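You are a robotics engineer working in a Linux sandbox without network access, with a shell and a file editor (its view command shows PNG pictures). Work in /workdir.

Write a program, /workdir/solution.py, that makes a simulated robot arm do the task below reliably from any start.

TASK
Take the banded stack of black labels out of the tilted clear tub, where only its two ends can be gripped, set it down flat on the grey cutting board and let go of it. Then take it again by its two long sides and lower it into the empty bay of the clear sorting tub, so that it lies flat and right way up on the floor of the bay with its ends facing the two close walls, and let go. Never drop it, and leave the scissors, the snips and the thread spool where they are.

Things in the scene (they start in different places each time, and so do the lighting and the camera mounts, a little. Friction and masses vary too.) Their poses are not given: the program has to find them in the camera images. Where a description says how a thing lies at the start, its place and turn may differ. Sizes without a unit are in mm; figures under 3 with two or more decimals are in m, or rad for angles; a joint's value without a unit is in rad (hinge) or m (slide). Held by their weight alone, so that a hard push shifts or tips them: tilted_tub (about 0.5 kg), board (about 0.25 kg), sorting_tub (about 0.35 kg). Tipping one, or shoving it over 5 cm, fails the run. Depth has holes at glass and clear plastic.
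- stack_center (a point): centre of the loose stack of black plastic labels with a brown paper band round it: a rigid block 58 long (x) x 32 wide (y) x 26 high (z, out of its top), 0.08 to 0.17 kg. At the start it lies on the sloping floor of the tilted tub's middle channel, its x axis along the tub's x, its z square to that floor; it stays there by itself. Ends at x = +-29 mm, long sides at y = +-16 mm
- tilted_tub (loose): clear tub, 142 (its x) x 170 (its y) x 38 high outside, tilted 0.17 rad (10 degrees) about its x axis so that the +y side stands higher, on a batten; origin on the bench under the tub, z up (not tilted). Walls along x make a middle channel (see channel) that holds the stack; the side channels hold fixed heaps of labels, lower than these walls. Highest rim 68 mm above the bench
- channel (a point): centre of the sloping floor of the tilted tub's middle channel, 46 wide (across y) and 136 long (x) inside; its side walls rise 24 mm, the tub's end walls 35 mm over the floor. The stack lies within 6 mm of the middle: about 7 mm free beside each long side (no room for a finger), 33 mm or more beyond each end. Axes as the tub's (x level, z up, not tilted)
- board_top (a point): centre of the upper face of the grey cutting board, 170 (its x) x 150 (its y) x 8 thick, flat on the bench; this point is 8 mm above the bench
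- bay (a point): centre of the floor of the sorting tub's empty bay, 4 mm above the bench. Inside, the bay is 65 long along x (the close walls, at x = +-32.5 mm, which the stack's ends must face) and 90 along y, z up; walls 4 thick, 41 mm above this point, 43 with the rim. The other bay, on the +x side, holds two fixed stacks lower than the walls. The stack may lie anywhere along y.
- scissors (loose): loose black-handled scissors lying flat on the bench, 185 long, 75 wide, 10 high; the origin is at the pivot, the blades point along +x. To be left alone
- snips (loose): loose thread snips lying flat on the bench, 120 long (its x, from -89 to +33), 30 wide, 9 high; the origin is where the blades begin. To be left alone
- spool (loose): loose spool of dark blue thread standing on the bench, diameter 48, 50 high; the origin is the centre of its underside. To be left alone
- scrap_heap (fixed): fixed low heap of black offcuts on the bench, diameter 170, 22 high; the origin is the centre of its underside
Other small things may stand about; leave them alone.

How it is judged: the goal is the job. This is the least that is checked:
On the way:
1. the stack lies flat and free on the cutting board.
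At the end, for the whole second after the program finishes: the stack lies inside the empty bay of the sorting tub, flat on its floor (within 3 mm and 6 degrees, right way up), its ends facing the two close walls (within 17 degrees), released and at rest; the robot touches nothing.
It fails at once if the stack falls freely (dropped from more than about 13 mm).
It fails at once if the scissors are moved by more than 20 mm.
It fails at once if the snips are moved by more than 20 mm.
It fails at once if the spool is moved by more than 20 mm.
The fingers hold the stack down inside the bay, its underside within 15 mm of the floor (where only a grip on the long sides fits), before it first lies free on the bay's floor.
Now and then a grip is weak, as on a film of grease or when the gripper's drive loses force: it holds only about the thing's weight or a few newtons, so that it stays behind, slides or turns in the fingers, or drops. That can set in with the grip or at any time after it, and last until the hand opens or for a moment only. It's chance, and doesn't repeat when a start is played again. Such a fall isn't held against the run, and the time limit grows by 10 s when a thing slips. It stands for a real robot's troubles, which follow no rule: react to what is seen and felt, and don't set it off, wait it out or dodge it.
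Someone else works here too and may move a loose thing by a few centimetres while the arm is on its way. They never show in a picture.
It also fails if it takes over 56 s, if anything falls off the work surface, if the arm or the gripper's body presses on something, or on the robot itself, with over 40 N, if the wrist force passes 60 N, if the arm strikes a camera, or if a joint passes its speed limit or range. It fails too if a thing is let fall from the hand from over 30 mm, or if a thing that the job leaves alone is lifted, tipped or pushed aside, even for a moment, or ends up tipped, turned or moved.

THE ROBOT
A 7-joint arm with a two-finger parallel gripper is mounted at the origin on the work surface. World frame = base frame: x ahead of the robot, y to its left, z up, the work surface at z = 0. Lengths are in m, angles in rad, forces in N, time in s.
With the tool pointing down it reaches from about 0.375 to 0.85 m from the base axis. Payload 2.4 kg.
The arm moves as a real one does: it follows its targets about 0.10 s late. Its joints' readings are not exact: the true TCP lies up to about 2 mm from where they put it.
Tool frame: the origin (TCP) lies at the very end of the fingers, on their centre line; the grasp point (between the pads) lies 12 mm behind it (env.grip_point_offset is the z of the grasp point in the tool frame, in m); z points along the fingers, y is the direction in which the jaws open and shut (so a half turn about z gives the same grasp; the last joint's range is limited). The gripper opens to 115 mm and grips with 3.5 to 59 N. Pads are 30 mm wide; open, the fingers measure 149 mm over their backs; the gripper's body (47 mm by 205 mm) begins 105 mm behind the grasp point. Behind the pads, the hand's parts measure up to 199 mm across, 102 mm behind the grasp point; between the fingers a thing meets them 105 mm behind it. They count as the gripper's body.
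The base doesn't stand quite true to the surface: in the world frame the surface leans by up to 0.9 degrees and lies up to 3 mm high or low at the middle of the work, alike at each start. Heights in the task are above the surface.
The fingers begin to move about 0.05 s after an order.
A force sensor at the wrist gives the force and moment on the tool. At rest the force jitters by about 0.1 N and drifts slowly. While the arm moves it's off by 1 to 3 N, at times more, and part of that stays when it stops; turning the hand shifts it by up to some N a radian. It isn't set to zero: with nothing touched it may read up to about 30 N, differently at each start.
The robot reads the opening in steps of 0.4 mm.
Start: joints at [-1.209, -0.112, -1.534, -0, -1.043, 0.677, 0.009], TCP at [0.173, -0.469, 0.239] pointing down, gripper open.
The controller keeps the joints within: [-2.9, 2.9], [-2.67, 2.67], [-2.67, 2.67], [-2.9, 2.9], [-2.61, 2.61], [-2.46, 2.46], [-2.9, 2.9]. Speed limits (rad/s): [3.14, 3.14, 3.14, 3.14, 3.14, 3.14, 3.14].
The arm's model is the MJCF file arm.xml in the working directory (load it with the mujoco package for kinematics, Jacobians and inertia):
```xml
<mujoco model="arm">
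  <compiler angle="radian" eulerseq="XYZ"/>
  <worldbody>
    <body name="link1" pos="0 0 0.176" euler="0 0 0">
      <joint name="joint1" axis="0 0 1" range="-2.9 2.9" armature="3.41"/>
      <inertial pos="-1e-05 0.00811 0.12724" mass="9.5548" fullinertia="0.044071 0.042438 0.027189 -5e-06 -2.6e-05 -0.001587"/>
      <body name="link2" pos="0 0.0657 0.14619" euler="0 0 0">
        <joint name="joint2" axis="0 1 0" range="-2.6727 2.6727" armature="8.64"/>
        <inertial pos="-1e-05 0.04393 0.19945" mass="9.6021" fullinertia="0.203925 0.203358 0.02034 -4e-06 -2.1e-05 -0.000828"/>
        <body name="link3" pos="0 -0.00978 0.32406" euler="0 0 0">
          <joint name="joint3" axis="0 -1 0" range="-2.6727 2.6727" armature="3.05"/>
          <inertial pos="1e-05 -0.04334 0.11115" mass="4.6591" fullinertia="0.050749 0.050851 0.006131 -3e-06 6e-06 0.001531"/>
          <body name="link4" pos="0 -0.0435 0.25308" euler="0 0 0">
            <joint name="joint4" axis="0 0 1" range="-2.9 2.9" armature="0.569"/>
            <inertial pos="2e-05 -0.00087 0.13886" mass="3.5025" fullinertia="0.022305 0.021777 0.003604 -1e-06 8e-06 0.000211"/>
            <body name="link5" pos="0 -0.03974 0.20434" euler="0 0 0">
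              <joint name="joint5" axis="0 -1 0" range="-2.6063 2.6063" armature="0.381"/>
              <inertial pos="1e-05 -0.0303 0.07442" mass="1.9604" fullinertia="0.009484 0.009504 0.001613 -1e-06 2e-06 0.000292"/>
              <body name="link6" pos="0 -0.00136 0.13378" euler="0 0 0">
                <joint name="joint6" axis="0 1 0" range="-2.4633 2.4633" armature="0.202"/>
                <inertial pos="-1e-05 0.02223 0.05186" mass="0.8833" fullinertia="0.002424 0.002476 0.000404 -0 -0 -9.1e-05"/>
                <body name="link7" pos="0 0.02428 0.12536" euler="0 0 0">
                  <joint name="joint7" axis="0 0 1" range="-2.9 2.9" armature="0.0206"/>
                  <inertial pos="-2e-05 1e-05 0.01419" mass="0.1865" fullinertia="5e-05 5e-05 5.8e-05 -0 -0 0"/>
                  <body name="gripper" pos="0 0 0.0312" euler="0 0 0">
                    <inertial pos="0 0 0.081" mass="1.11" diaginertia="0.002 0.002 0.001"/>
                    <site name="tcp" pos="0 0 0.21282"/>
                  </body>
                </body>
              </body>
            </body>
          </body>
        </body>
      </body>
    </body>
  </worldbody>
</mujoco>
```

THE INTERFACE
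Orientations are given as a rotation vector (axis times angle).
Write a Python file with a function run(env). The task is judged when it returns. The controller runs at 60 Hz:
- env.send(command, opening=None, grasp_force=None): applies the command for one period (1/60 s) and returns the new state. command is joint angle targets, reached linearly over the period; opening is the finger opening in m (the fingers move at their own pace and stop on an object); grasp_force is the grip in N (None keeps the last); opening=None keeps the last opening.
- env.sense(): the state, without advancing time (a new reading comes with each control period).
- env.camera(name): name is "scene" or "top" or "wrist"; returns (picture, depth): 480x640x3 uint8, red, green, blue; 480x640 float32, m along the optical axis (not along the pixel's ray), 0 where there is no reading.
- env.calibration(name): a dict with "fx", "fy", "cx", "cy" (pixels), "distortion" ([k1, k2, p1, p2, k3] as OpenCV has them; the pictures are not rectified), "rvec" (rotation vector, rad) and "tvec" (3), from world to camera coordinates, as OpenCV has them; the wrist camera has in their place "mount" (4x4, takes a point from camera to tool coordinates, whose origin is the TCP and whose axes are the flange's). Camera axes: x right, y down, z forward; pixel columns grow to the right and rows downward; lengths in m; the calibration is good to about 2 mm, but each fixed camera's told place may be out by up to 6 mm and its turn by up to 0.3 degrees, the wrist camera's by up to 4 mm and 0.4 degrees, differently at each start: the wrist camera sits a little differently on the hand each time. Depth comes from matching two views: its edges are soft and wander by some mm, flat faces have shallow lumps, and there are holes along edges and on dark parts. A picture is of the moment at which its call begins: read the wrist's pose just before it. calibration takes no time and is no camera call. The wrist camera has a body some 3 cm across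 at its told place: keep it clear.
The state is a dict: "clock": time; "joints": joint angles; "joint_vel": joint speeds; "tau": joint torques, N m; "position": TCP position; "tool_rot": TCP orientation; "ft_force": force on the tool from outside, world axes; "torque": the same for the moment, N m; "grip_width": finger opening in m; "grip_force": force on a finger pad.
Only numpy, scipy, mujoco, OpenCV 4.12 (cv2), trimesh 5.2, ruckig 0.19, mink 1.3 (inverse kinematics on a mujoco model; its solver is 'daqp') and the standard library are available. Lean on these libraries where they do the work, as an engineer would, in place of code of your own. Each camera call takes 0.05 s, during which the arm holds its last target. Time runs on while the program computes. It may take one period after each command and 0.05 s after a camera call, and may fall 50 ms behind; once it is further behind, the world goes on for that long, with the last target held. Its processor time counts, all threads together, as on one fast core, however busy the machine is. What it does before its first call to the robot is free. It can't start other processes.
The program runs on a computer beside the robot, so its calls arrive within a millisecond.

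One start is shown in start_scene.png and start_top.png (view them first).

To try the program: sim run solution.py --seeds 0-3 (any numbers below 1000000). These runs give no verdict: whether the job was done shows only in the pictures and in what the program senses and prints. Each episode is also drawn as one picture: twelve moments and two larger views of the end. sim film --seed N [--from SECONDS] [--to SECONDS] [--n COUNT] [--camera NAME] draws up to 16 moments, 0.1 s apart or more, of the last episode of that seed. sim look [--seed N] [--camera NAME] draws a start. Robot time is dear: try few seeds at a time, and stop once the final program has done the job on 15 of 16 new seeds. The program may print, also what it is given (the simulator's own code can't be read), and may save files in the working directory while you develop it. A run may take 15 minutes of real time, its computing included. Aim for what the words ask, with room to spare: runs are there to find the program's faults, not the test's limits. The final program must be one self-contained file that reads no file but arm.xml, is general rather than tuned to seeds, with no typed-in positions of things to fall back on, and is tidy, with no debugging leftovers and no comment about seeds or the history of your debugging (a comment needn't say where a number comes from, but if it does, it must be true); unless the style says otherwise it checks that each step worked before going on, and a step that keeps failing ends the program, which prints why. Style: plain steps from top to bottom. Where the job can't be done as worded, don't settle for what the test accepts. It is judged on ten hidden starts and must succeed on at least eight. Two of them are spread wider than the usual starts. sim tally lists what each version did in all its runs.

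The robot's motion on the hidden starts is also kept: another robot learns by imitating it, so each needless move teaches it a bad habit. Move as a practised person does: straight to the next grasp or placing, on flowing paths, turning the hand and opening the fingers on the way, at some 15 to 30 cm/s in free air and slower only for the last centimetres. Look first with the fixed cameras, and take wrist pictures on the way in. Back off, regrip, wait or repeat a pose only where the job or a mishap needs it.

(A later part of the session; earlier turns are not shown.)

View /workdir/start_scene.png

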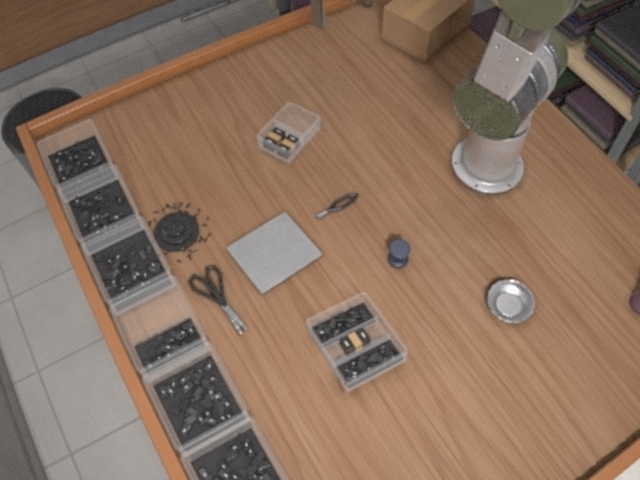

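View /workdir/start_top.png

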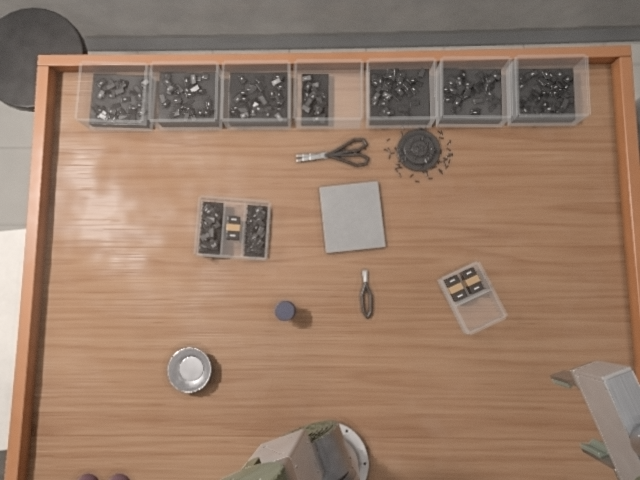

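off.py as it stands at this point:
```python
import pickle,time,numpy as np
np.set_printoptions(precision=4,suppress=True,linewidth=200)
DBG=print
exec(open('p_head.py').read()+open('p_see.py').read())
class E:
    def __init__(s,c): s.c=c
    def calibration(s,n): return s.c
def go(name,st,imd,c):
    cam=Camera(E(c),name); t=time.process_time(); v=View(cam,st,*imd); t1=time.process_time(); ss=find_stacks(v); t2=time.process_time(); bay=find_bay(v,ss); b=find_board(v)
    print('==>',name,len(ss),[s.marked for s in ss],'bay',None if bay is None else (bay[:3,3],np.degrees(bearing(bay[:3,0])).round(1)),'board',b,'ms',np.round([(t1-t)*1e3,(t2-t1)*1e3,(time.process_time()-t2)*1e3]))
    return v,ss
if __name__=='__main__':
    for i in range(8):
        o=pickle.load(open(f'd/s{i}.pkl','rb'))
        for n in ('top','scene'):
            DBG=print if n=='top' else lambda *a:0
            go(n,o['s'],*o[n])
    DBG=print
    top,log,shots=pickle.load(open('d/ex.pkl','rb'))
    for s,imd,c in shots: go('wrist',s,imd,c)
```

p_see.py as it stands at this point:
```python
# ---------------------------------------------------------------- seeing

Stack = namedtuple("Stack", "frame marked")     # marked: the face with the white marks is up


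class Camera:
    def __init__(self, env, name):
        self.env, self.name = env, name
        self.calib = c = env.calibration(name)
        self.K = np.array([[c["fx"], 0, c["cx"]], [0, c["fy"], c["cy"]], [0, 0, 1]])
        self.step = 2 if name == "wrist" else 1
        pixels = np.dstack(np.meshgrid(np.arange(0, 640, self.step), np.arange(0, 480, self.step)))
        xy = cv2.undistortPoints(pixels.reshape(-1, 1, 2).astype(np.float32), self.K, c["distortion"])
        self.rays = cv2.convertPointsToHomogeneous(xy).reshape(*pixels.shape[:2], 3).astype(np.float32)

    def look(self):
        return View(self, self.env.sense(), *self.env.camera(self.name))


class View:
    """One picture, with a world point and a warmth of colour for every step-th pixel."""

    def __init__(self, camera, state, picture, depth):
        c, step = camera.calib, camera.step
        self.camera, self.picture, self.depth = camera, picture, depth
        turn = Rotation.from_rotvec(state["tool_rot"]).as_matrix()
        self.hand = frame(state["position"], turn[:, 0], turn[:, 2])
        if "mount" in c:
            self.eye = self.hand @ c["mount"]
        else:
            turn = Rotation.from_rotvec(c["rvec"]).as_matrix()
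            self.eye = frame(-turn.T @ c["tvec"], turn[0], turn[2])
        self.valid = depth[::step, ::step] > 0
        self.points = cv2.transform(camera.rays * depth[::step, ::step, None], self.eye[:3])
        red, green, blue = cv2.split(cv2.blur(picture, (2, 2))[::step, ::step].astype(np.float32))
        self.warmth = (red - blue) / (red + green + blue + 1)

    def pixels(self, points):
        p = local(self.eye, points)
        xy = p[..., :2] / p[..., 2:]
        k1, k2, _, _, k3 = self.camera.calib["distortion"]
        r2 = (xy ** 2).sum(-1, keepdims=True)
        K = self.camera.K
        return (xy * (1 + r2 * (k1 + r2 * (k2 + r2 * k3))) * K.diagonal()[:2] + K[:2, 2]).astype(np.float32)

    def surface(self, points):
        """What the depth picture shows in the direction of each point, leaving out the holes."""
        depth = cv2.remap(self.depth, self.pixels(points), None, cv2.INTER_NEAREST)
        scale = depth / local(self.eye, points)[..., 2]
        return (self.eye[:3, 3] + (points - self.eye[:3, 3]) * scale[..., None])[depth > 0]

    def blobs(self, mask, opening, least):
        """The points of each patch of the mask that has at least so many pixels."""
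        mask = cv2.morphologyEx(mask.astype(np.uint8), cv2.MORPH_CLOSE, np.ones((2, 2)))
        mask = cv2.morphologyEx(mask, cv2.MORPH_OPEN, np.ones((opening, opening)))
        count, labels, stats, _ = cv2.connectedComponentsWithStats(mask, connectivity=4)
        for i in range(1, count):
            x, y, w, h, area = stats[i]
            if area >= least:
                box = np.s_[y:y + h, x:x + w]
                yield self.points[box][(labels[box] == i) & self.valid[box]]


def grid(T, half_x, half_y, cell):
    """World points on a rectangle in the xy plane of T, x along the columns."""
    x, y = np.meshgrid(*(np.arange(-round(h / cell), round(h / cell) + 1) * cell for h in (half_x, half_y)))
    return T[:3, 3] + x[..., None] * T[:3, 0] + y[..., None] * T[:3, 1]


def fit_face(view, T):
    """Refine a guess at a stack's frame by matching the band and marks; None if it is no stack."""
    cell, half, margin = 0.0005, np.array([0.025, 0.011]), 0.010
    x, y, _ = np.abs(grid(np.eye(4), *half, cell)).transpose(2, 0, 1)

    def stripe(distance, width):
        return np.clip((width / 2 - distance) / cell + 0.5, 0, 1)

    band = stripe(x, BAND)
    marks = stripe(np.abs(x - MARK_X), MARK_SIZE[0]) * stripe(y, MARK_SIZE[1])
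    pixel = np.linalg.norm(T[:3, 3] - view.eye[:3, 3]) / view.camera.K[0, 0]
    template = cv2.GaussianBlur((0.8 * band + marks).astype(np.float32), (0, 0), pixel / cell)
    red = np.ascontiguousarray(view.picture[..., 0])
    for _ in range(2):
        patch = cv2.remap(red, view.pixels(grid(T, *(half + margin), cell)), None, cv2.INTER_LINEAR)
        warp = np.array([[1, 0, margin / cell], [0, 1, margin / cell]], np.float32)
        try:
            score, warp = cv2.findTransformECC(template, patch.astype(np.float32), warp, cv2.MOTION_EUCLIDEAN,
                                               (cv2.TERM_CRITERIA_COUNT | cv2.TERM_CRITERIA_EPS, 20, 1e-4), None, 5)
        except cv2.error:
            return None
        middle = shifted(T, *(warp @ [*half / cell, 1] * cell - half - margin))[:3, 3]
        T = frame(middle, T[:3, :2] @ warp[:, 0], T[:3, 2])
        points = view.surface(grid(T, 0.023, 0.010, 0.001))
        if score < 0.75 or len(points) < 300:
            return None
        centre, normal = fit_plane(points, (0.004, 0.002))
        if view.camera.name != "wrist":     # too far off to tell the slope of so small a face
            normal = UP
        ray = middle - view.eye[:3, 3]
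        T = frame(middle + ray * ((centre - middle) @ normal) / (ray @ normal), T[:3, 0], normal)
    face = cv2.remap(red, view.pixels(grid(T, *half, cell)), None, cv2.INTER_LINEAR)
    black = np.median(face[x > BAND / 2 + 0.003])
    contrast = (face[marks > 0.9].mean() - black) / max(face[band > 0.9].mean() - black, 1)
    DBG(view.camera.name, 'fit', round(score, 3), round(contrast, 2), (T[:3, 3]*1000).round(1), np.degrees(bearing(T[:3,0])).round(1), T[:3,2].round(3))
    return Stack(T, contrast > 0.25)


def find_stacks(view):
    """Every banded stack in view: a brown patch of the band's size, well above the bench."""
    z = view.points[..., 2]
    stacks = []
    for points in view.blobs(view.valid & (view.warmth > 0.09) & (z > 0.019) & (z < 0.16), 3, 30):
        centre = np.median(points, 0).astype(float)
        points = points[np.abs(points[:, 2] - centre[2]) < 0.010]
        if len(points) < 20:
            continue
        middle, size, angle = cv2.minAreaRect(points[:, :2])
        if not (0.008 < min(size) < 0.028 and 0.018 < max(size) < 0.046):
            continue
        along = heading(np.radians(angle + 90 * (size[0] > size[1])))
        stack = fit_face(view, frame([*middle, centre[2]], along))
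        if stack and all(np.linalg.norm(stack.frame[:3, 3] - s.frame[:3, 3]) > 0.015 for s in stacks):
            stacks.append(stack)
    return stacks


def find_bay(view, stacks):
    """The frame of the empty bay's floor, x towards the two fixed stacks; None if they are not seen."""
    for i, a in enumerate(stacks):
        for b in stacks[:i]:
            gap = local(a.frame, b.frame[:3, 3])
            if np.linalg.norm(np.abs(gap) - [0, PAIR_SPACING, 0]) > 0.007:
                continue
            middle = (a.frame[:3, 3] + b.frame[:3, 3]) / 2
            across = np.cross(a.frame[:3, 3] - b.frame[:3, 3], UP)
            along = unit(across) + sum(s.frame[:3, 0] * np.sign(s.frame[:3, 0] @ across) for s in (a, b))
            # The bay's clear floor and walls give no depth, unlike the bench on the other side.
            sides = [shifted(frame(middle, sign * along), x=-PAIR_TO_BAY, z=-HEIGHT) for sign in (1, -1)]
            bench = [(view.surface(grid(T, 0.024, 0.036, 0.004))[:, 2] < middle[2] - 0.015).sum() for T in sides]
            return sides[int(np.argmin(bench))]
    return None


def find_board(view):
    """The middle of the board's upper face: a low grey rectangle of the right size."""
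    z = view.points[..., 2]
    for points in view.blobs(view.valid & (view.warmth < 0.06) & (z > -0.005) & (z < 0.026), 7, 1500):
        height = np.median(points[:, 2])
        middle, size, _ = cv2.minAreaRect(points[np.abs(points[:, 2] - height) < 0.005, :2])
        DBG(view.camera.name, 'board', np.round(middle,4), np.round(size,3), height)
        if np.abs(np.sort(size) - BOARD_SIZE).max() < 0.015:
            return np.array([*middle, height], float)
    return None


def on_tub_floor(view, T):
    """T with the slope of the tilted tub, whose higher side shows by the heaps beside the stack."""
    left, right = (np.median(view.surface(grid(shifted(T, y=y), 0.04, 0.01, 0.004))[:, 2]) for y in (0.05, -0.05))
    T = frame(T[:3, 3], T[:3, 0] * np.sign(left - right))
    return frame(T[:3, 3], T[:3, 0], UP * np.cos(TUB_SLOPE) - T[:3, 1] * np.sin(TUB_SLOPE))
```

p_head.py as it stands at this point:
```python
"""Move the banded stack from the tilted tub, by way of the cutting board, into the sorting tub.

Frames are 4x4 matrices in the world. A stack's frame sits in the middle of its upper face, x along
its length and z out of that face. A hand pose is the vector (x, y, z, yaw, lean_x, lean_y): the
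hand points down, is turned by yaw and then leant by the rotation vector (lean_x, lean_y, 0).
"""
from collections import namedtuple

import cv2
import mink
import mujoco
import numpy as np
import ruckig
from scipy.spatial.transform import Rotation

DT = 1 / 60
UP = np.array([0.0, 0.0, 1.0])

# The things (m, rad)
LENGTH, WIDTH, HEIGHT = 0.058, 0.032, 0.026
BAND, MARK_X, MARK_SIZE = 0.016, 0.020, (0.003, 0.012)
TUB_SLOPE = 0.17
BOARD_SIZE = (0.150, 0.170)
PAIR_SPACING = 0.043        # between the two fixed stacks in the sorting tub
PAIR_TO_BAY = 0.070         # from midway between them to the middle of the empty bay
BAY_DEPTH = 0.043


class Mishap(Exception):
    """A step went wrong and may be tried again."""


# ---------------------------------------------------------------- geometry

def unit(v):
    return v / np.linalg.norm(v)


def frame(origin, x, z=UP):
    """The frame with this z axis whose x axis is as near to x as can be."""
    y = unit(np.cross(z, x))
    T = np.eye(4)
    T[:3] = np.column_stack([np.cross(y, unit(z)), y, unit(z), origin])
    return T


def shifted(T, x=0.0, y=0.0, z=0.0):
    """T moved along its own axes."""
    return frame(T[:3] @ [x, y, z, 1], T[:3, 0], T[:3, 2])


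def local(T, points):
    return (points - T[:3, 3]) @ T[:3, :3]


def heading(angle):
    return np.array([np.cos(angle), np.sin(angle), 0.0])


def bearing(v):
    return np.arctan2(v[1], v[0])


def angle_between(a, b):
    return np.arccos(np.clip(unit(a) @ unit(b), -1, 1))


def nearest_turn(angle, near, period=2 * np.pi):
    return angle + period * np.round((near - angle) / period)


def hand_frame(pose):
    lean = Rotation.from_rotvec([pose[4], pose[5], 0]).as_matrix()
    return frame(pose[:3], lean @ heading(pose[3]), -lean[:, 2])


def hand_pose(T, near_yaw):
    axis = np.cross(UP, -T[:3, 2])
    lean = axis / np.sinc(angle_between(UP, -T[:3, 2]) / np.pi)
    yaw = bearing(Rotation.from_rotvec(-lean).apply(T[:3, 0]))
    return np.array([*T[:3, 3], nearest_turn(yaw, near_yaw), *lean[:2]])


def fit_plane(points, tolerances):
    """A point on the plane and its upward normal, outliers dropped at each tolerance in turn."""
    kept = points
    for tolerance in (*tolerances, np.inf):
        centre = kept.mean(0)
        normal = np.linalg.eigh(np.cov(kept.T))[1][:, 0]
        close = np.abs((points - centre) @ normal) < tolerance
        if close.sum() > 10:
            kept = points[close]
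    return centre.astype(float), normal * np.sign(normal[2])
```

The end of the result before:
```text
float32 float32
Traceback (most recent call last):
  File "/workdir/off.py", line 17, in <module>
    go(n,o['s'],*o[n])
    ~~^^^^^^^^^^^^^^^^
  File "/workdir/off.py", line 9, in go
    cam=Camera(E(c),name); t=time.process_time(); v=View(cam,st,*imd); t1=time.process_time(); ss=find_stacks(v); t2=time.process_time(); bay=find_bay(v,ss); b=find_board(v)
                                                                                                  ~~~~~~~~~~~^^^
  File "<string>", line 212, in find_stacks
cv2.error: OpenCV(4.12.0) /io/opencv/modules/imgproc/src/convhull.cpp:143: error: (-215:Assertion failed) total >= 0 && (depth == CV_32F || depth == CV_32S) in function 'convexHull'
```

```bash
cd /workdir; sed -i 's/, 3).astype(np.float32)$/, 3)/; s/minAreaRect(points\[:, :2\])/minAreaRect(points[:, :2].copy())/; s/< 0.005, :2\])/< 0.005, :2].copy())/' p_see.py;  OMP_NUM_THREADS=1 python off.py
```

```text
top fit 0.774 -0.01 [1042.3   75.9  -45.2] -0.0 [0. 0. 1.]
top fit 0.967 0.84 [ 608.7 -284.1   35.7] 12.6 [0. 0. 1.]
top fit 0.961 0.89 [ 599.3 -241.9   32.9] 13.3 [0. 0. 1.]
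top fit 0.964 0.87 [586.3 240.   50.3] 141.6 [0. 0. 1.]
top board [0.4499 0.0247] [0.168 0.149] 0.011865163
==> top 4 [np.False_, np.True_, np.True_, np.True_] bay (array([ 0.5357, -0.2785,  0.0083]), np.float64(12.8)) board [0.4499 0.0247 0.0119] ms [ 7. 41.  5.]
==> scene 1 [np.True_] bay None board [0.439  0.0332 0.0117] ms [ 4. 12.  4.]
top fit 0.963 0.88 [ 558.9 -224.2   46.1] 50.2 [0. 0. 1.]
top fit 0.95 0.95 [443.4 328.8  33.5] 174.6 [0. 0. 1.]
top fit 0.957 0.89 [439.3 284.6  35.3] 175.1 [0. 0. 1.]
top board [0.4246 0.0045] [0.147 0.167] 0.0121353725
==> top 3 [np.True_, np.True_, np.True_] bay (array([0.3717, 0.3131, 0.0084]), np.float64(-5.2)) board [0.4246 0.0045 0.0121] ms [ 4. 29.  5.]
==> scene 3 [np.True_, np.True_, np.True_] bay (array([ 0.3768,  0.3066, -0.0028]), np.float64(-5.5)) board [ 0.432   0.005  -0.0005] ms [ 4. 29.  4.]
top fit 0.962 0.88 [583.  272.3  51.2] 152.6 [0. 0. 1.]
top fit 0.95 0.94 [ 532.9 -229.1   38.4] 154.7 [0. 0. 1.]
top board [0.5405 0.0167] [0.168 0.148] 0.01640018
==> top 2 [np.True_, np.True_] bay None board [0.5405 0.0167 0.0164] ms [ 4. 20.  4.]
==> scene 1 [np.True_] bay None board [0.5343 0.0299 0.0007] ms [ 5. 13.  4.]
top fit 0.968 0.83 [ 578.9 -331.5   49.8] 8.8 [0. 0. 1.]
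top fit 0.963 0.86 [471.4 304.1  30.5] 161.0 [0. 0. 1.]
top fit 0.968 0.83 [456.3 261.5  33.7] 160.7 [0. 0. 1.]
top board [0.4573 0.0817] [0.15 0.17] 0.010285333
==> top 3 [np.True_, np.True_, np.True_] bay (array([0.3978, 0.3059, 0.0061]), np.float64(-19.3)) board [0.4573 0.0817 0.0103] ms [ 5. 28.  4.]
==> scene 2 [np.True_, np.True_] bay (array([0.3977, 0.3085, 0.002 ]), np.float64(-19.5)) board [0.4611 0.0935 0.0085] ms [ 5. 20.  6.]
top fit 0.963 0.87 [ 626.  -127.9   27.5] 161.1 [0. 0. 1.]
top fit 0.965 0.84 [ 611.6 -169.4   27.6] 160.8 [0. 0. 1.]
top fit 0.959 0.86 [544.7 316.7  38.3] 155.3 [0. 0. 1.]
top board [0.9006 0.5409] [0.126 0.121] 0.022553608
top board [ 0.8942 -0.5512] [0.132 0.119] 0.02337057
top board [0.4768 0.0458] [0.169 0.149] 0.0037029395
==> top 3 [np.True_, np.True_, np.True_] bay (array([ 0.5526, -0.1258,  0.0016]), np.float64(-19.1)) board [0.4768 0.0458 0.0037] ms [ 4. 29.  6.]
==> scene 1 [np.True_] bay None board [0.48   0.0551 0.0117] ms [ 5. 14.  4.]
top fit 0.965 0.87 [ 477.6 -277.    40.7] 151.5 [0. 0. 1.]
top board [0.4695 0.0608] [0.149 0.169] 0.0066403453
==> top 1 [np.True_] bay None board [0.4695 0.0608 0.0066] ms [ 4. 13.  4.]
==> scene 1 [np.True_] bay None board [0.4728 0.0648 0.0094] ms [ 5. 23.  4.]
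top fit 0.957 0.9 [ 581.  -349.    37.7] 170.5 [0. 0. 1.]
top fit 0.959 0.9 [499.9 244.9  45.9] 15.6 [0. 0. 1.]
top board [ 0.4475 -0.0555] [0.148 0.169] 0.012830082
==> top 2 [np.True_, np.True_] bay None board [ 0.4475 -0.0555  0.0128] ms [ 5. 22.  5.]
==> scene 0 [] bay None board [ 0.4576 -0.0444  0.0105] ms [5. 6. 4.]
top fit 0.967 0.86 [ 541.3 -313.1   44.3] 153.1 [0. 0. 1.]
top fit 0.956 0.91 [446.1 334.6  27.4] 18.9 [0. 0. 1.]
top fit 0.96 0.9 [432. 376.  28.] 18.6 [0. 0. 1.]
top board [0.4557 0.086 ] [0.17  0.149] 0.0057857786
==> top 3 [np.True_, np.True_, np.True_] bay (array([0.3728, 0.3328, 0.0017]), np.float64(18.7)) board [0.4557 0.086  0.0058] ms [ 5. 37.  5.]
==> scene 1 [np.True_] bay None board [0.4543 0.0992 0.0119] ms [ 5. 12.  4.]
wrist fit 0.996 1.1 [581.  242.1  47.2] 142.3 [-0.107 -0.131  0.986]
==> wrist 1 [np.True_] bay None board None ms [2. 9. 1.]
wrist fit 0.981 0.99 [580.8 242.4  47.2] 142.5 [-0.111 -0.127  0.986]
==> wrist 1 [np.True_] bay None board None ms [2. 9. 1.]
wrist fit 0.926 1.57 [580.8 242.3  47.2] 142.7 [-0.117 -0.135  0.984]
wrist board [0.5213 0.2239] [0.05  0.069] 0.023304887
==> wrist 1 [np.True_] bay None board None ms [ 2. 11.  3.]
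wrist fit 0.996 1.15 [ 594.8 -241.6   35.1] 13.4 [-0.007  0.004  1.   ]
wrist fit 0.997 1.12 [ 604.9 -284.3   35.1] 13.4 [-0.003 -0.007  1.   ]
==> wrist 2 [np.True_, np.True_] bay (array([ 0.5318, -0.2792,  0.0091]), np.float64(13.4)) board None ms [ 2. 16.  3.]
wrist fit 0.998 1.14 [ 605.1 -284.6   35.1] 13.4 [-0.004 -0.007  1.   ]
wrist fit 0.996 1.16 [ 594.9 -241.9   35.1] 13.4 [-0.002 -0.003  1.   ]
==> wrist 2 [np.True_, np.True_] bay (array([ 0.5319, -0.2795,  0.0091]), np.float64(13.4)) board None ms [ 2. 16.  2.]
wrist fit 0.996 1.16 [ 594.9 -242.1   35.1] 13.4 [-0.005 -0.002  1.   ]
wrist fit 0.998 1.14 [ 605.1 -284.9   35.1] 13.5 [-0.005 -0.003  1.   ]
==> wrist 2 [np.True_, np.True_] bay (array([ 0.5319, -0.2797,  0.0091]), np.float64(13.4)) board None ms [ 2. 19.  2.]
```

```bash
cd /workdir; cat > t.py <<'E'
from off import *
import off
off.DBG=lambda *a:0
r=[]
for i in (2,5,6,0):
    o=pickle.load(open(f'd/s{i}.pkl','rb')); v,ss=go('top',o['s'],*o['top'])
    z=v.points[...,2]; m=v.valid&(v.warmth>.09)&(z>.019)&(z<.16)
    for p in v.blobs(m,3,30):
        if .25<p[0,0]<.8 and abs(p[0,1])<.5: print(len(p),np.median(p,0),cv2.minAreaRect(p[:,:2].copy())[1])
    c={2:(418,240),5:(185,238),6:(467,222),0:(424,210)}[i]; b=np.s_[c[1]-35:c[1]+35,c[0]-35:c[0]+35]
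    r.append(cv2.resize(np.vstack([v.picture[b][...,::-1],np.dstack([m[b]*255,v.valid[b]*100,v.valid[b]*100]).astype('u1')]),None,fx=5,fy=5,interpolation=0))
cv2.imwrite('a.png',np.hstack(r))
E
python t.py
```

View /workdir/a.png

```text
==> top 2 [np.True_, np.True_] bay None board [0.5405 0.0167 0.0164] ms [ 7. 23.  4.]
127 [0.5806 0.2696 0.0499] (0.029547905549407005, 0.026249444112181664)
137 [ 0.5307 -0.2298  0.0379] (0.03085826337337494, 0.027170630171895027)
138 [ 0.5117 -0.2706  0.0375] (0.03798740357160568, 0.028586845844984055)
==> top 1 [np.True_] bay None board [0.4695 0.0608 0.0066] ms [ 5. 13.  4.]
237 [0.5302 0.3191 0.0296] (0.07639104127883911, 0.022848159074783325)
147 [ 0.4763 -0.2753  0.0399] (0.03371705487370491, 0.02799530327320099)
==> top 2 [np.True_, np.True_] bay None board [ 0.4475 -0.0555  0.0128] ms [ 4. 19.  4.]
147 [ 0.579  -0.3484  0.0379] (0.0355725921690464, 0.028046298772096634)
182 [ 0.5722 -0.389   0.0361] (0.0412648506462574, 0.03546047955751419)
133 [0.4955 0.2435 0.046 ] (0.02606009691953659, 0.02975776232779026)
==> top 4 [np.False_, np.True_, np.True_, np.True_] bay (array([ 0.5357, -0.2785,  0.0083]), np.float64(12.8)) board [0.4499 0.0247 0.0119] ms [ 3. 40.  5.]
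160 [ 0.6039 -0.2829  0.0346] (0.02661590278148651, 0.03543473780155182)
138 [ 0.5951 -0.2439  0.032 ] (0.02521551586687565, 0.03402464836835861)
114 [0.584  0.2375 0.0492] (0.02736503630876541, 0.023978998884558678)
```

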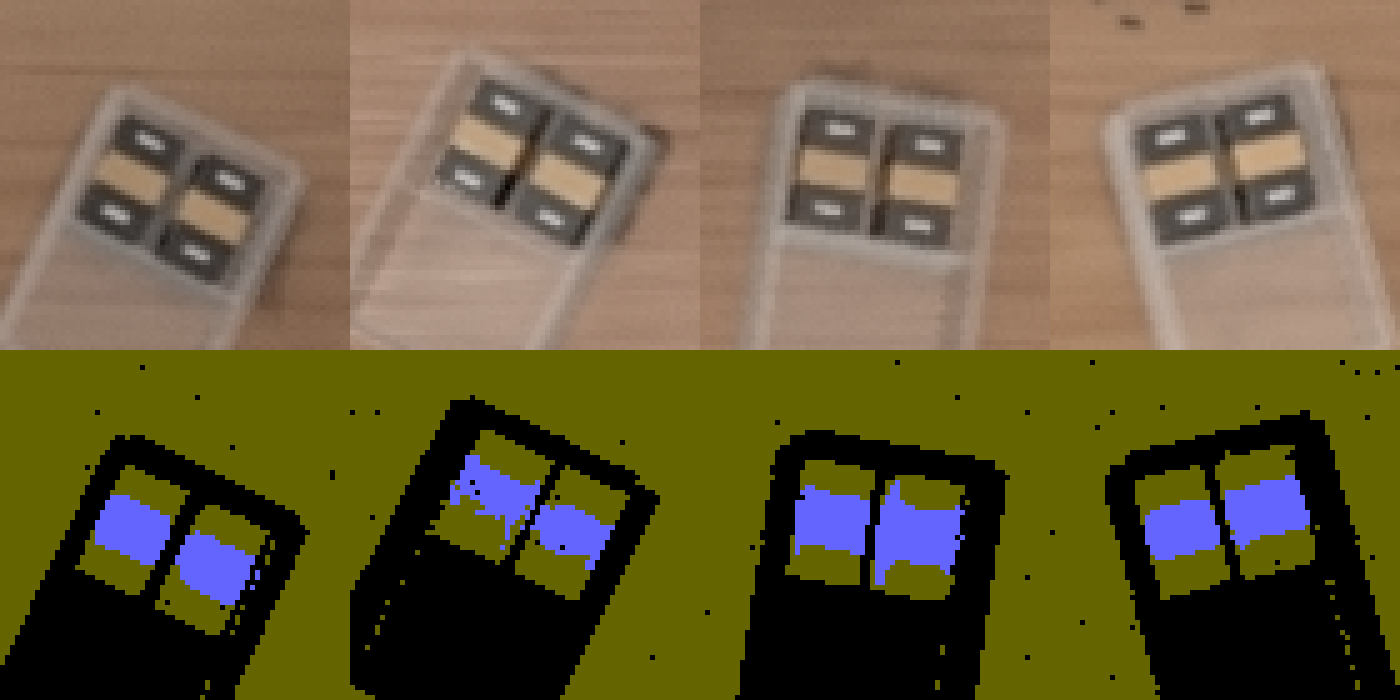

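```bash
cd /workdir; python - <<'E'
s=open('p_see.py').read()
a=s.index('def fit_face'); b=s.index('def find_bay')
s=s[:a]+'''def pattern(cell):
    """Where the band and where the marks lie on the inner part of a stack's upper face."""
    x, y, _ = np.abs(grid(np.eye(4), *FACE, cell)).transpose(2, 0, 1)

    def stripe(distance, width):
        return np.clip((width / 2 - distance) / cell + 0.5, 0, 1).astype(np.float32)

    return stripe(x, BAND), stripe(np.abs(x - MARK_X), MARK_SIZE[0]) * stripe(y, MARK_SIZE[1])


def search_face(view, point):
    """The level frame near this point in which the picture looks most like a stack's face."""
    cell, margin = 0.002, 0.024
    band, marks = pattern(cell)
    best = (0.6, None)
    for angle in np.radians(np.arange(0, 180, 15)):
        T = frame(point, heading(angle))
        match = cv2.matchTemplate(view.patch(T, FACE + margin, cell), band + marks, cv2.TM_CCOEFF_NORMED)
        _, score, _, place = cv2.minMaxLoc(match)
        if score > best[0]:
            best = (score, shifted(T, *(np.array(place) * cell - margin)))
    return best[1]


def fit_face(view, T):
    """Refine a guess at a stack's frame by its band, marks and depth; None if it is no stack."""
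    cell, margin = 0.0005, 0.008
    band, marks = pattern(cell)
    pixel = np.linalg.norm(T[:3, 3] - view.eye[:3, 3]) / view.camera.K[0, 0]
    template = cv2.GaussianBlur(0.85 * band + marks, (0, 0), pixel / cell)
    stop = (cv2.TERM_CRITERIA_COUNT | cv2.TERM_CRITERIA_EPS, 15, 1e-4)
    for least in (0.65, 0.8):
        warp = np.float32([[1, 0, margin / cell], [0, 1, margin / cell]])
        try:
            score, warp = cv2.findTransformECC(template, view.patch(T, FACE + margin, cell), warp,
                                               cv2.MOTION_EUCLIDEAN, stop, None, 5)
        except cv2.error:
            return None
        middle = shifted(T, *(warp @ [*FACE / cell, 1] * cell - FACE - margin))[:3, 3]
        T = frame(middle, T[:3, :2] @ warp[:, 0], T[:3, 2])
        points = view.surface(grid(T, *FACE, 0.001))
        if score < least or len(points) < 400:
            return None
        centre, normal = fit_plane(points, (0.004, 0.002))
        if view.camera.name != "wrist":     # too far off to tell the slope of so small a face
            normal = UP
        ray = middle - view.eye[:3, 3]
        T = frame(middle + ray * ((centre - middle) @ normal) / (ray @ normal), T[:3, 0], normal)
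    face = view.patch(T, FACE, cell)
    black = np.median(face[band == 0])
    contrast = (face[marks == 1].mean() - black) / max(face[band == 1].mean() - black, 1)
    DBG(view.camera.name, 'fit', round(score, 3), round(contrast, 2), (T[:3, 3]*1000).round(1), np.degrees(bearing(T[:3,0])).round(1), T[:3,2].round(3))
    return Stack(T, contrast > 0.4)


def find_stacks(view):
    """Every banded stack in view, sought where something small and brown stands above the bench."""
    z = view.points[..., 2]
    stacks = []
    for points in view.blobs(view.valid & (view.warmth > 0.09) & (z > 0.019) & (z < 0.16), 3, 40):
        _, y, depth = local(view.hand, points).T
        points = points[(depth > 0.004) | (np.abs(y) < view.opening / 2)]      # not the fingers
        while len(points) >= 40 and np.ptp(points, axis=0).max() < 0.11:
            point = np.median(points, 0).astype(float)
            guess = search_face(view, point) if np.hypot(*point[:2]) < REACH else None
            stack = None if guess is None else fit_face(view, guess)
            if not stack or abs(stack.frame[2, 3] - point[2]) > 0.012:
                break
            if any(np.linalg.norm(stack.frame[:3, 3] - s.frame[:3, 3]) < 0.02 for s in stacks):
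                break
            stacks.append(stack)
            points = points[np.linalg.norm(points - stack.frame[:3, 3], axis=1) > 0.026]
    return stacks


'''+s[b:]
s=s.replace('''        self.hand = frame(state["position"], turn[:, 0], turn[:, 2])
''','''        self.hand = frame(state["position"], turn[:, 0], turn[:, 2])
        self.opening = state["grip_width"]
''').replace("self.camera, self.picture, self.depth = camera, picture, depth","self.camera, self.red, self.depth = camera, picture[..., 0].astype(np.float32), depth")
s=s.replace("cv2.blur(picture, (2, 2))[::step, ::step]","cv2.blur(picture, (3, 3))[::step, ::step]")
s=s.replace('''    def surface(''','''    def patch(self, T, half_size, cell):
        """The picture's red channel, rectified to the xy plane of T."""
        return cv2.remap(self.red, self.pixels(grid(T, *half_size, cell)), None, cv2.INTER_LINEAR)

    def surface(''')
s=s.replace('''        mask = cv2.morphologyEx(mask.astype(np.uint8), cv2.MORPH_CLOSE, np.ones((2, 2)))
''','''        mask = cv2.medianBlur(mask.astype(np.uint8), 3)
''')
open('p_see.py','w').write(s)
h=open('p_head.py').read()
h=h.replace("TUB_SLOPE","FACE = np.array([0.024, 0.010])     # half size of the part of a stack's face that is matched\nTUB_SLOPE").replace("BAY_DEPTH = 0.043\n","BAY_DEPTH = 0.043\n\n# The robot\nREACH = 0.85\n")
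open('p_head.py','w').write(h)
E
OMP_NUM_THREADS=1 python off.py
```

```text
top fit 0.959 0.82 [ 608.7 -284.1   35.7] 12.6 [0. 0. 1.]
top fit 0.952 0.87 [ 599.3 -241.9   33. ] 13.3 [0. 0. 1.]
top fit 0.954 0.85 [586.3 240.   50.3] 141.6 [0. 0. 1.]
top board [0.4533 0.0283] [0.169 0.15 ] 0.011888644
==> top 3 [np.True_, np.True_, np.True_] bay (array([ 0.5357, -0.2785,  0.0083]), np.float64(12.8)) board [0.4533 0.0283 0.0119] ms [ 7. 39.  5.]
==> scene 3 [np.True_, np.True_, np.True_] bay (array([ 0.5231, -0.28  ,  0.0081]), np.float64(13.3)) board [0.4399 0.0279 0.0117] ms [ 5. 38.  4.]
top fit 0.954 0.86 [ 558.8 -224.2   46.2] 50.2 [0. 0. 1.]
top fit 0.939 0.94 [443.4 328.8  33.5] -5.4 [0. 0. 1.]
top fit 0.947 0.88 [439.3 284.6  35.3] -5.0 [0. 0. 1.]
top board [0.4284 0.0083] [0.146 0.167] 0.012203676
==> top 3 [np.True_, np.True_, np.True_] bay (array([0.3717, 0.3131, 0.0084]), np.float64(-5.2)) board [0.4284 0.0083 0.0122] ms [ 5. 32.  5.]
==> scene 3 [np.True_, np.True_, np.True_] bay (array([ 0.3768,  0.3067, -0.0028]), np.float64(-5.5)) board [ 0.4336  0.0007 -0.0004] ms [ 5. 43.  5.]
top fit 0.953 0.86 [583.  272.3  51.2] 152.7 [0. 0. 1.]
top fit 0.94 0.93 [ 532.9 -229.1   38.3] 154.7 [0. 0. 1.]
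top fit 0.952 0.86 [ 514.2 -268.6   38.4] 154.6 [0. 0. 1.]
top board [0.5438 0.0206] [0.168 0.148] 0.016402002
==> top 3 [np.True_, np.True_, np.True_] bay (array([ 0.4602, -0.2189,  0.0124]), np.float64(-25.3)) board [0.5438 0.0206 0.0164] ms [ 4. 33.  5.]
==> scene 3 [np.True_, np.True_, np.True_] bay (array([ 0.4514, -0.2147, -0.0028]), np.float64(-25.6)) board [0.5352 0.0254 0.0008] ms [ 4. 38.  5.]
top fit 0.96 0.82 [ 578.9 -331.5   49.7] 8.8 [0. 0. 1.]
top fit 0.954 0.85 [471.4 304.1  30.6] 161.1 [0. 0. 1.]
top fit 0.961 0.81 [456.3 261.5  33.6] 160.8 [0. 0. 1.]
top board [0.4605 0.0855] [0.151 0.17 ] 0.010382729
==> top 3 [np.True_, np.True_, np.True_] bay (array([0.3978, 0.3059, 0.0061]), np.float64(-19.2)) board [0.4605 0.0855 0.0104] ms [ 5. 39.  5.]
==> scene 3 [np.True_, np.True_, np.True_] bay (array([0.3977, 0.3085, 0.002 ]), np.float64(-19.6)) board [0.462  0.0881 0.0086] ms [ 5. 33.  5.]
top fit 0.955 0.85 [ 626.  -127.9   27.5] 161.1 [0. 0. 1.]
top fit 0.957 0.82 [ 611.6 -169.4   27.5] 160.8 [0. 0. 1.]
top fit 0.95 0.85 [544.7 316.7  38.3] 155.3 [0. 0. 1.]
top board [0.9022 0.5429] [0.127 0.123] 0.022188358
top board [0.4805 0.0496] [0.17  0.149] 0.0037637046
==> top 3 [np.True_, np.True_, np.True_] bay (array([ 0.5527, -0.1258,  0.0015]), np.float64(-19.1)) board [0.4805 0.0496 0.0038] ms [ 4. 34.  5.]
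==> scene 3 [np.True_, np.True_, np.True_] bay (array([ 0.5537, -0.1241,  0.0101]), np.float64(-18.5)) board [0.48   0.0505 0.0117] ms [ 4. 35.  5.]
top fit 0.947 0.89 [542.4 340.5  29.8] 153.9 [0. 0. 1.]
top fit 0.958 0.83 [522.7 300.7  30.2] 153.9 [0. 0. 1.]
top fit 0.956 0.86 [ 477.6 -277.    40.7] 151.6 [0. 0. 1.]
top board [0.4733 0.0644] [0.149 0.169] 0.0066865026
==> top 3 [np.True_, np.True_, np.True_] bay (array([0.4697, 0.3515, 0.004 ]), np.float64(-26.2)) board [0.4733 0.0644 0.0067] ms [ 5. 34.  5.]
==> scene 3 [np.True_, np.True_, np.True_] bay (array([0.4694, 0.3487, 0.0083]), np.float64(-25.7)) board [0.4737 0.0606 0.0094] ms [ 5. 36.  4.]
top fit 0.947 0.89 [ 581.  -349.    37.6] 170.4 [0. 0. 1.]
top fit 0.949 0.88 [ 573.9 -392.3   37.4] 170.8 [0. 0. 1.]
top fit 0.949 0.89 [499.9 244.8  46. ] 15.7 [0. 0. 1.]
top board [ 0.4505 -0.052 ] [0.148 0.169] 0.0128423385
==> top 3 [np.True_, np.True_, np.True_] bay (array([ 0.5084, -0.3592,  0.0115]), np.float64(-9.4)) board [ 0.4505 -0.052   0.0128] ms [ 4. 32.  4.]
==> scene 3 [np.True_, np.True_, np.True_] bay (array([ 0.5167, -0.3569,  0.0086]), np.float64(-9.9)) board [ 0.4592 -0.0487  0.0107] ms [ 4. 34.  4.]
top fit 0.959 0.84 [ 541.3 -313.1   44.3] 153.2 [0. 0. 1.]
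top fit 0.946 0.9 [446.1 334.6  27.3] 18.9 [0. 0. 1.]
top fit 0.951 0.89 [432. 376.  28.] 18.6 [0. 0. 1.]
top board [0.459  0.0901] [0.17 0.15] 0.0058805
==> top 3 [np.True_, np.True_, np.True_] bay (array([0.3728, 0.3328, 0.0017]), np.float64(18.7)) board [0.459  0.0901 0.0059] ms [ 5. 33.  4.]
==> scene 3 [np.True_, np.True_, np.True_] bay (array([0.3698, 0.3372, 0.007 ]), np.float64(18.4)) board [0.4551 0.0949 0.0121] ms [ 5. 31.  4.]
wrist fit 0.993 1.1 [581.  242.1  47.2] 142.3 [-0.107 -0.13   0.986]
==> wrist 1 [np.True_] bay None board None ms [ 2. 11.  1.]
wrist fit 0.982 0.99 [580.8 242.4  47.2] 142.5 [-0.113 -0.127  0.985]
==> wrist 1 [np.True_] bay None board None ms [ 2. 11.  1.]
wrist fit 0.927 1.56 [580.8 242.4  47.2] 142.7 [-0.117 -0.136  0.984]
wrist board [0.5214 0.2231] [0.049 0.07 ] 0.022932297
==> wrist 1 [np.True_] bay None board None ms [ 2. 12.  2.]
wrist fit 0.994 1.15 [ 594.8 -241.6   35.1] 13.4 [-0.008  0.004  1.   ]
wrist fit 0.996 1.12 [ 604.9 -284.3   35.1] 13.4 [-0.005 -0.005  1.   ]
==> wrist 2 [np.True_, np.True_] bay (array([ 0.5318, -0.2792,  0.0091]), np.float64(13.4)) board None ms [ 1. 20.  2.]
wrist fit 0.997 1.14 [ 605.  -284.6   35.1] 13.4 [-0.004 -0.007  1.   ]
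wrist fit 0.995 1.16 [ 594.9 -241.9   35.1] 13.4 [-0.001 -0.004  1.   ]
==> wrist 2 [np.True_, np.True_] bay (array([ 0.5319, -0.2795,  0.0091]), np.float64(13.4)) board None ms [ 2. 20.  1.]
wrist fit 0.997 1.14 [ 605.1 -284.9   35.1] 13.4 [-0.005 -0.003  1.   ]
wrist fit 0.995 1.16 [ 594.9 -242.1   35.1] 13.4 [-0.005 -0.002  1.   ]
==> wrist 2 [np.True_, np.True_] bay (array([ 0.5319, -0.2797,  0.0091]), np.float64(13.4)) board None ms [ 2. 21.  1.]
```

```bash
cd /workdir; python - <<'E'
h=open('p_head.py').read()
h=h.replace("# The robot\nREACH = 0.85\n",'''# The robot and its way of working (m, rad, s, N)
REACH = 0.85
WRIST_RANGE = 2.7           # how far the last joint is asked to turn either way
FAST, SLOW, CREEP = 0.28, 0.08, 0.012
ACCELERATION, JERK = 0.7, 3.0
TURN_RADIUS = 0.16          # a turn of the hand is paced as a move along an arc of this radius
CARRY_HEIGHT = 0.095        # of the fingertips: the held stack clears the tubs and the spool
GRIP_DEPTH = 0.019          # of the fingertips below the stack's upper face
GRIP_FORCE, TOUCH_FORCE = 30.0, 3.0
TRIES = 4
''').replace('''class Mishap(Exception):
    """A step went wrong and may be tried again."""
''','''class Mishap(Exception):
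    """A step went wrong with the hand empty: the stack can be sought and taken again."""


class Failure(Exception):
    """The job cannot go on."""
''')
open('p_head.py','w').write(h)
s=open('p_see.py').read()
a=s.index('def find_bay'); b=s.index('def find_board')
s=s[:a]+'''def find_stack_and_bay(view):
    """The loose stack and the frame of the empty bay's floor, each None if it is not seen.

    The bay is known by the pair of fixed stacks beside it; its x axis points towards them.
    """
    stacks, bay = find_stacks(view), None
    for a, b in combinations([s.frame for s in stacks], 2):
        if np.linalg.norm(np.abs(local(a, b[:3, 3])) - [0, PAIR_SPACING, 0]) < 0.007:
            middle = (a[:3, 3] + b[:3, 3]) / 2
            across = unit(np.cross(a[:3, 3] - b[:3, 3], UP))
            along = across + sum(T[:3, 0] * np.sign(T[:3, 0] @ across) for T in (a, b))
            sides = [shifted(frame(middle, sign * along), x=-PAIR_TO_BAY, z=-HEIGHT) for sign in (1, -1)]
            # The bay's clear floor gives no depth, unlike the bench on the other side of the pair.
            bay = min(sides, key=lambda T: np.sum(view.surface(grid(T, 0.024, 0.036, 0.004))[:, 2] < T[2, 3] + 0.01))
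            stacks = [s for s in stacks if s.frame is not a and s.frame is not b]
            break
    nearest = min(stacks, key=lambda s: np.linalg.norm(s.frame[:3, 3] - view.hand[:3, 3]), default=None)
    return nearest, bay


'''+s[b:]
open('p_see.py','w').write(s)
h=open('p_head.py').read().replace("from collections import namedtuple\n","from collections import deque, namedtuple\nfrom itertools import combinations\n");open('p_head.py','w').write(h)
E
cat > p_move.py <<'E'
# ---------------------------------------------------------------- moving

def pose_distance(change):
    return np.hypot(np.linalg.norm(change[:3]), 0.05 * np.linalg.norm(change[3:]))


class Arm:
    """Moves the hand along straight, jerk-limited legs that add up, so that overlapping legs blend."""

    def __init__(self, env):
        model = mujoco.MjModel.from_xml_path("arm.xml")
        self.env, self.state = env, env.sense()
        self.wrist = Camera(env, "wrist")
        self.joints = mink.Configuration(model, self.state["joints"])
        self.limits = [mink.ConfigurationLimit(model)]
        self.tip = mink.FrameTask("tcp", "site", position_cost=1.0, orientation_cost=0.3)
        self.posture = mink.PostureTask(model, cost=2e-3)
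        self.posture.set_target(self.state["joints"])
        start = self.joints.get_transform_frame_to_world("tcp", "site").as_matrix()
        self.pose = self.goal = hand_pose(start, bearing(start[:3, 3]) + np.pi)
        self.legs, self.time, self.rate = [], 0.0, 1.0
        self.opening, self.held_width = None, None
        self.lifts = deque([self.state["ft_force"][2]], maxlen=8)

    def move(self, pose, speed=FAST):
        """Start a leg from the last goal to this pose."""
        change = pose - self.goal
        length = max(np.linalg.norm(change[:3]), TURN_RADIUS * np.linalg.norm(change[3:]))
        if length < 1e-5:
            return
        request, profile = ruckig.InputParameter(1), ruckig.Trajectory(1)
        request.target_position = [length]
        request.max_velocity, request.max_acceleration, request.max_jerk = [speed], [ACCELERATION], [JERK]
        ruckig.Ruckig(1).calculate(request, profile)
        self.legs.append((self.time, profile, change, length))
        self.goal = pose

    def step(self):
        """One control period. Raises Mishap if the fingers have lost what they held."""
        self.time += DT * self.rate
        self.rate = 1.0
        self.legs = [leg for leg in self.legs if self.time - leg[0] < leg[1].duration]
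        self.pose = self.goal - sum(change * (1 - profile.at_time(self.time - start)[0][0] / length)
                                    for start, profile, change, length in self.legs)
        self.tip.set_target(mink.SE3.from_matrix(hand_frame(self.pose)))
        for _ in range(2):
            speeds = mink.solve_ik(self.joints, [self.tip, self.posture], DT, "daqp", 1e-4, limits=self.limits)
            self.joints.integrate_inplace(speeds, DT)
        self.state = self.env.send(self.joints.q, self.opening, GRIP_FORCE)
        self.lifts.append(self.state["ft_force"][2])
        if self.held_width and self.state["grip_width"] < self.held_width - 0.008:
            self.held_width = None
            raise Mishap("the stack slipped out of the fingers")

    def run(self, within=0.0):
        """Follow the legs until the goal is this near."""
        while self.legs and pose_distance(self.goal - self.pose) > within:
            self.step()

    def stop(self, periods):
        """Brake along the path and give up the rest of it."""
        for self.rate in np.linspace(1, 0, periods + 2)[1:-1]:
            self.step()
        self.legs, self.goal = [], self.pose

    def look(self):
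        """A wrist picture in passing: the targets just before and after make up for its three periods."""
        self.rate = 2.5
        self.step()
        self.rate = 2.5
        return self.wrist.look()

    def lower(self, *stages):
        """Go through the (pose, speed) stages until something bears the hand; True if it does."""
        free = np.mean(self.lifts)
        for pose, speed in stages:
            while pose_distance(pose - self.pose) > 0.001:
                self.move(pose, speed)
                self.step()
                if self.lifts[-1] - free > TOUCH_FORCE:
                    self.stop(0)
                    for _ in range(5):      # a jolt passes, a real contact stays
                        self.step()
                    DBG('touch', np.round(np.array(self.lifts)-free,1))
                    if np.mean(list(self.lifts)[-3:]) - free > TOUCH_FORCE:
                        return True
        return False

    def close(self):
        """Shut the fingers and give the width at which they come to rest."""
        self.opening = 0.0
        widths = []
        while len(widths) < 12 or (abs(widths[-1] - widths[-5]) > 0.0005 and len(widths) < 90):
            self.step()
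            widths.append(self.state["grip_width"])
        return widths[-1]

    def open(self, opening):
        self.opening, self.held_width = opening, None
        for _ in range(60):
            self.step()
            if self.state["grip_width"] > opening - 0.004:
                return
        raise Failure("the fingers do not open")


E
cat > p_job.py <<'E'
# ---------------------------------------------------------------- the steps

# span: what the fingers close on; held: the stack's frame in the hand's frame
Grip = namedtuple("Grip", "span held")
BY_ENDS = Grip(LENGTH, frame([0, 0, -GRIP_DEPTH], [0, 1, 0], -UP))
BY_SIDES = Grip(WIDTH, frame([0, 0, -GRIP_DEPTH], [1, 0, 0], -UP))


def pose_for(place, held, yaw):
    """The hand pose, nearest to this yaw, that has the held stack at this place, either end first."""
    poses = [hand_pose(frame(place[:3, 3], sign * place[:3, 0], place[:3, 2]) @ np.linalg.inv(held), yaw)
             for sign in (1, -1)]
    return min(poses, key=lambda pose: abs(pose[3] - yaw))


def backed(pose, distance):
    """The pose drawn back along the fingers."""
    return pose - np.r_[hand_frame(pose)[:3, 2] * distance, 0, 0, 0]


def at_height(pose, z):
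    return np.r_[pose[:2], z, pose[3:]]


def middle_yaw(point):
    """The hand's yaw over this point with the last joint in the middle of its range."""
    return bearing(point) + np.pi


def yaw_in_bay(bay):
    """The yaw that has the wrist camera over the fixed stacks, where the held one does not hide them."""
    return nearest_turn(bearing(-bay[:3, 0]), middle_yaw(bay[:3, 3]))


def choose_yaw(arm, stack, grip, next_yaw):
    """Of the two ways round to take the stack, the one in range with the least turning in all."""
    middle = middle_yaw(stack[:3, 3])
    yaws = pose_for(stack, grip.held, middle)[3] + np.pi * np.array([-1, 0, 1])
    return min(yaws[np.abs(yaws - middle) < WRIST_RANGE], key=lambda y: abs(y - arm.goal[3]) + 1.1 * abs(next_yaw - y))


def survey(env):
    """The stack, the middle of the board and the bay, from the fixed cameras."""
    stack = board = bay = None
    for name in ("top", "scene"):
        view = Camera(env, name).look()
        seen_stack, seen_bay = find_stack_and_bay(view)
        if stack is None and seen_stack and seen_bay is not None:
            stack, bay = on_tub_floor(view, seen_stack.frame), seen_bay
        if board is None:
            board = find_board(view)
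        if stack is not None and board is not None:
            return stack, board, bay
    raise Failure("the fixed cameras do not show the " + ("stack and the bay" if stack is None else "board"))


def home_in(arm, pose, standoff, aim):
    """Come up to the standoff before a pose, which aim(view) corrects, until two pictures agree."""
    for look in range(2 + TRIES):
        arm.move(backed(pose, standoff))
        arm.run(within=0.003 if look else 0.03)
        seen = aim(arm.look())
        if seen is not None:
            change, pose = pose_distance(seen - pose), seen
            DBG('aim', look, round(change*1000,1), pose.round(4))
            if look and change < 0.003:
                arm.move(backed(pose, standoff))
                return pose
    return None


def approach(arm, stack, grip, yaw):
    """Bring the open hand just over the stack. Gives the pose for the grip."""
    def aim(view):
        seen, _ = find_stack_and_bay(view)
        return pose_for(seen.frame, grip.held, yaw) if seen else None

    arm.opening = grip.span + 0.018
    pose = pose_for(stack, grip.held, yaw)
    if np.linalg.norm((pose - arm.goal)[:2]) > 0.03:
        arm.move(backed(pose, 0.11))
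        arm.run(within=0.07)
    pose = home_in(arm, pose, 0.045, aim)
    if pose is None:
        raise Mishap("the wrist camera does not show the stack at rest")
    return pose


def take(arm, pose, grip):
    """Go down round the stack, grip it and start to lift it."""
    if arm.lower((pose, SLOW)):
        if arm.state["position"][2] > pose[2] + 0.006:
            raise Mishap("the fingers met something on the way down")
        arm.move(backed(pose, arm.state["position"][2] - pose[2] + 0.002))
    width = arm.close()
    DBG('closed', width, arm.state['grip_force'])
    if abs(width - grip.span) > 0.004:
        raise Mishap(f"the fingers closed to {width * 1000:.0f} mm, not on the stack")
    arm.held_width = width
    arm.move(backed(arm.goal, CARRY_HEIGHT - arm.goal[2]))
    arm.run(within=0.025)


def put_down(arm, grip, surface, yaw, rim, find_surface):
    """Carry the stack to the surface's frame, set it down by touch and let go. Gives where it lies.

    rim is the height to stay above until lined up; find_surface(view, bay) updates the frame.
    """
    held = grip.held

    def aim(view):
        nonlocal held, surface
        stack, bay = find_stack_and_bay(view)
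        if stack and np.linalg.norm(stack.frame[:3, 3] - view.hand[:3, 3]) < 0.035:
            held = np.linalg.inv(view.hand) @ stack.frame
            DBG('held', (held[:3,3]*1000).round(1), held[:3,2].round(3), held[:3,0].round(3))
        seen = find_surface(view, bay)
        if seen is None:
            return None
        surface = seen
        return pose_for(shifted(surface, z=HEIGHT), held, yaw)

    pose = pose_for(shifted(surface, z=HEIGHT), held, yaw)
    arm.move(at_height(pose, CARRY_HEIGHT))
    arm.run(within=0.05)
    for _ in range(TRIES):
        pose = home_in(arm, pose, rim + 0.015, aim)
        if pose is None:
            raise Failure("the wrist camera does not show where to put the stack")
        touched = arm.lower((at_height(pose, pose[2] + 0.003), SLOW), (at_height(pose, pose[2] - 0.007), CREEP))
        DBG('down', touched, ((arm.state['position']-pose[:3])*1000).round(1))
        # A stack that has slid in the fingers touches down early, but by less than the grip's depth.
        if arm.state["position"][2] - pose[2] < GRIP_DEPTH:
            break
        print("the stack met something on the way down: lining it up again")
    else:
        raise Failure("the stack keeps meeting something on the way down")
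    arm.move(at_height(arm.goal, arm.state["position"][2]))
    arm.open(grip.span + 0.012)
    arm.move(at_height(arm.goal, pose[2] + rim + 0.035))
    arm.run(within=0.008)
    return shifted(surface, z=HEIGHT)


def seek(arm):
    """After a mishap: draw the hand clear and find the stack again."""
    arm.stop(15)
    arm.opening = max(arm.state["grip_width"] + 0.012, WIDTH + 0.012)
    for height in (CARRY_HEIGHT, 0.22):
        arm.move(backed(arm.goal, max(height - arm.goal[2], 0)))
        arm.run()
        stack, _ = find_stack_and_bay(arm.look())
        if stack:
            return stack.frame
    raise Failure("the stack is nowhere to be seen")


def do_job(env):
    arm = Arm(env)
    stack, board, bay = survey(env)
    staged = False
    for _ in range(1 + TRIES):
        try:
            if not staged:
                # Out of the tilted tub by the ends, onto the board.
                yaw = choose_yaw(arm, stack, BY_ENDS, yaw_in_bay(bay))
                take(arm, approach(arm, stack, BY_ENDS, yaw), BY_ENDS)
                # A quarter turn comes with the change of grip; the two carries share the rest.
                turn = yaw_in_bay(bay) - yaw
                yaw += (turn - np.copysign(np.pi / 2, turn)) / 2
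                def find(view, _):
                    nonlocal board
                    seen = find_board(view)
                    board = board if seen is None else seen
                    return frame(board, heading(yaw + np.pi / 2))
                stack = put_down(arm, BY_ENDS, frame(board, heading(yaw + np.pi / 2)), yaw, 0.005, find)
                staged = True

            # By the long sides, into the bay.
            yaw = choose_yaw(arm, stack, BY_SIDES, yaw_in_bay(bay))
            take(arm, approach(arm, stack, BY_SIDES, yaw), BY_SIDES)
            stack = put_down(arm, BY_SIDES, bay, yaw_in_bay(bay), BAY_DEPTH, lambda view, seen: seen)
            arm.run()
            s, b = find_stack_and_bay(arm.look())
            DBG('END', s.marked, (local(b, s.frame[:3,3])*1000).round(1), np.degrees(angle_between(s.frame[:3,0],b[:3,0])).round(1), s.frame[:3,2].round(3))
            return
        except Mishap as mishap:
            print(mishap)
            stack = seek(arm)
    raise Failure("too many mishaps")


def run(env):
    try:
        do_job(env)
        print("done: the stack lies in the bay")
    except Failure as failure:
        print("giving up:", failure)
E
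cat > p_dev.py <<'E'

import pickle,time,os
np.set_printoptions(suppress=True,linewidth=200)
_run=run
class Wrap:
    def __init__(s,e): s.e=e; s.log=[]; s.shots=[]
    def sense(s): return s.e.sense()
    def calibration(s,n): return s.e.calibration(n)
    def camera(s,n):
        st=s.e.sense(); r=s.e.camera(n); s.shots.append((n,st,r,s.e.calibration(n))); return r
    def send(s,q,o=None,f=None):
        st=s.e.send(q,o,f); s.log.append((np.array(q),o,st)); return st
W=None; LINES=[]
def DBG(*a):
    l=f"{W.log[-1][2]['clock'] if W.log else 0:.2f} "+' '.join(map(str,a)); LINES.append(l)
    if a[0] not in ('top','scene','wrist','aim','held'): print(l)
def run(env):
    global W
    W=Wrap(env)
    try: _run(W)
    finally:
        nm=f'd/r{time.time_ns()%10**9:09d}.pkl'; pickle.dump((W.log,W.shots,LINES),open(nm,'wb')); print(nm)
E
cat > mk.sh <<'E'
cat p_head.py p_see.py p_move.py p_job.py > body.py; cat body.py p_dev.py > dev.py; grep -v '^ *DBG(' body.py > solution.py
E
cat > tr.py <<'E'
import pickle,sys,numpy as np
np.set_printoptions(precision=1,suppress=True,linewidth=200)
log,shots,lines=pickle.load(open(sys.argv[1],'rb'))
print('\n'.join(lines))
if len(sys.argv)>2:
  a,b,k=float(sys.argv[2]),float(sys.argv[3]),int(sys.argv[4])
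  for i in range(1,len(log),k):
    s,p=log[i][2],log[i-1][2]
    if a<=s['clock']<=b: print(f"{s['clock']:.2f}",s['position']*1000,'v',(s['position']-p['position'])/(s['clock']-p['clock'])*1000,'F',s['ft_force'],f"w {s['grip_width']*1000:.1f} g {s['grip_force']:.1f} q7 {s['joints'][6]:.2f}")
E
sh mk.sh; sim run dev.py --seeds 0
```

```text
seed 0: ran (17.88 s, 0.13 s of it while the program computed)
  peaks (forces smoothed over 0.04 s; joint_speed as a share of its limit): {'wrist_N': 4.93, 'joint_speed': 0.69}
  printed:
    4.95 closed 0.05797 29.995908737182617
    8.50 touch [0.1 0.3 4.7 3.7 5.7 5.7 5.8 5.6]
    8.50 down True [ 0.4 -0.1 -0.3]
    11.58 closed 0.03179 29.98116821050644
    15.32 touch [-0.  -0.1  9.8  1.6  1.4  6.9  6.2  5.9]
    15.32 down True [ 0.5 -0.5 -0.2]
    16.45 END True [ 0.2 -0.3 25.7] 0.1 [-0.    -0.009  1.   ]
    done: the stack lies in the bay
    d/r403335104.pkl
seed 0 drawn, picture: /workdir/pics/film_11_0.png
1 run
```

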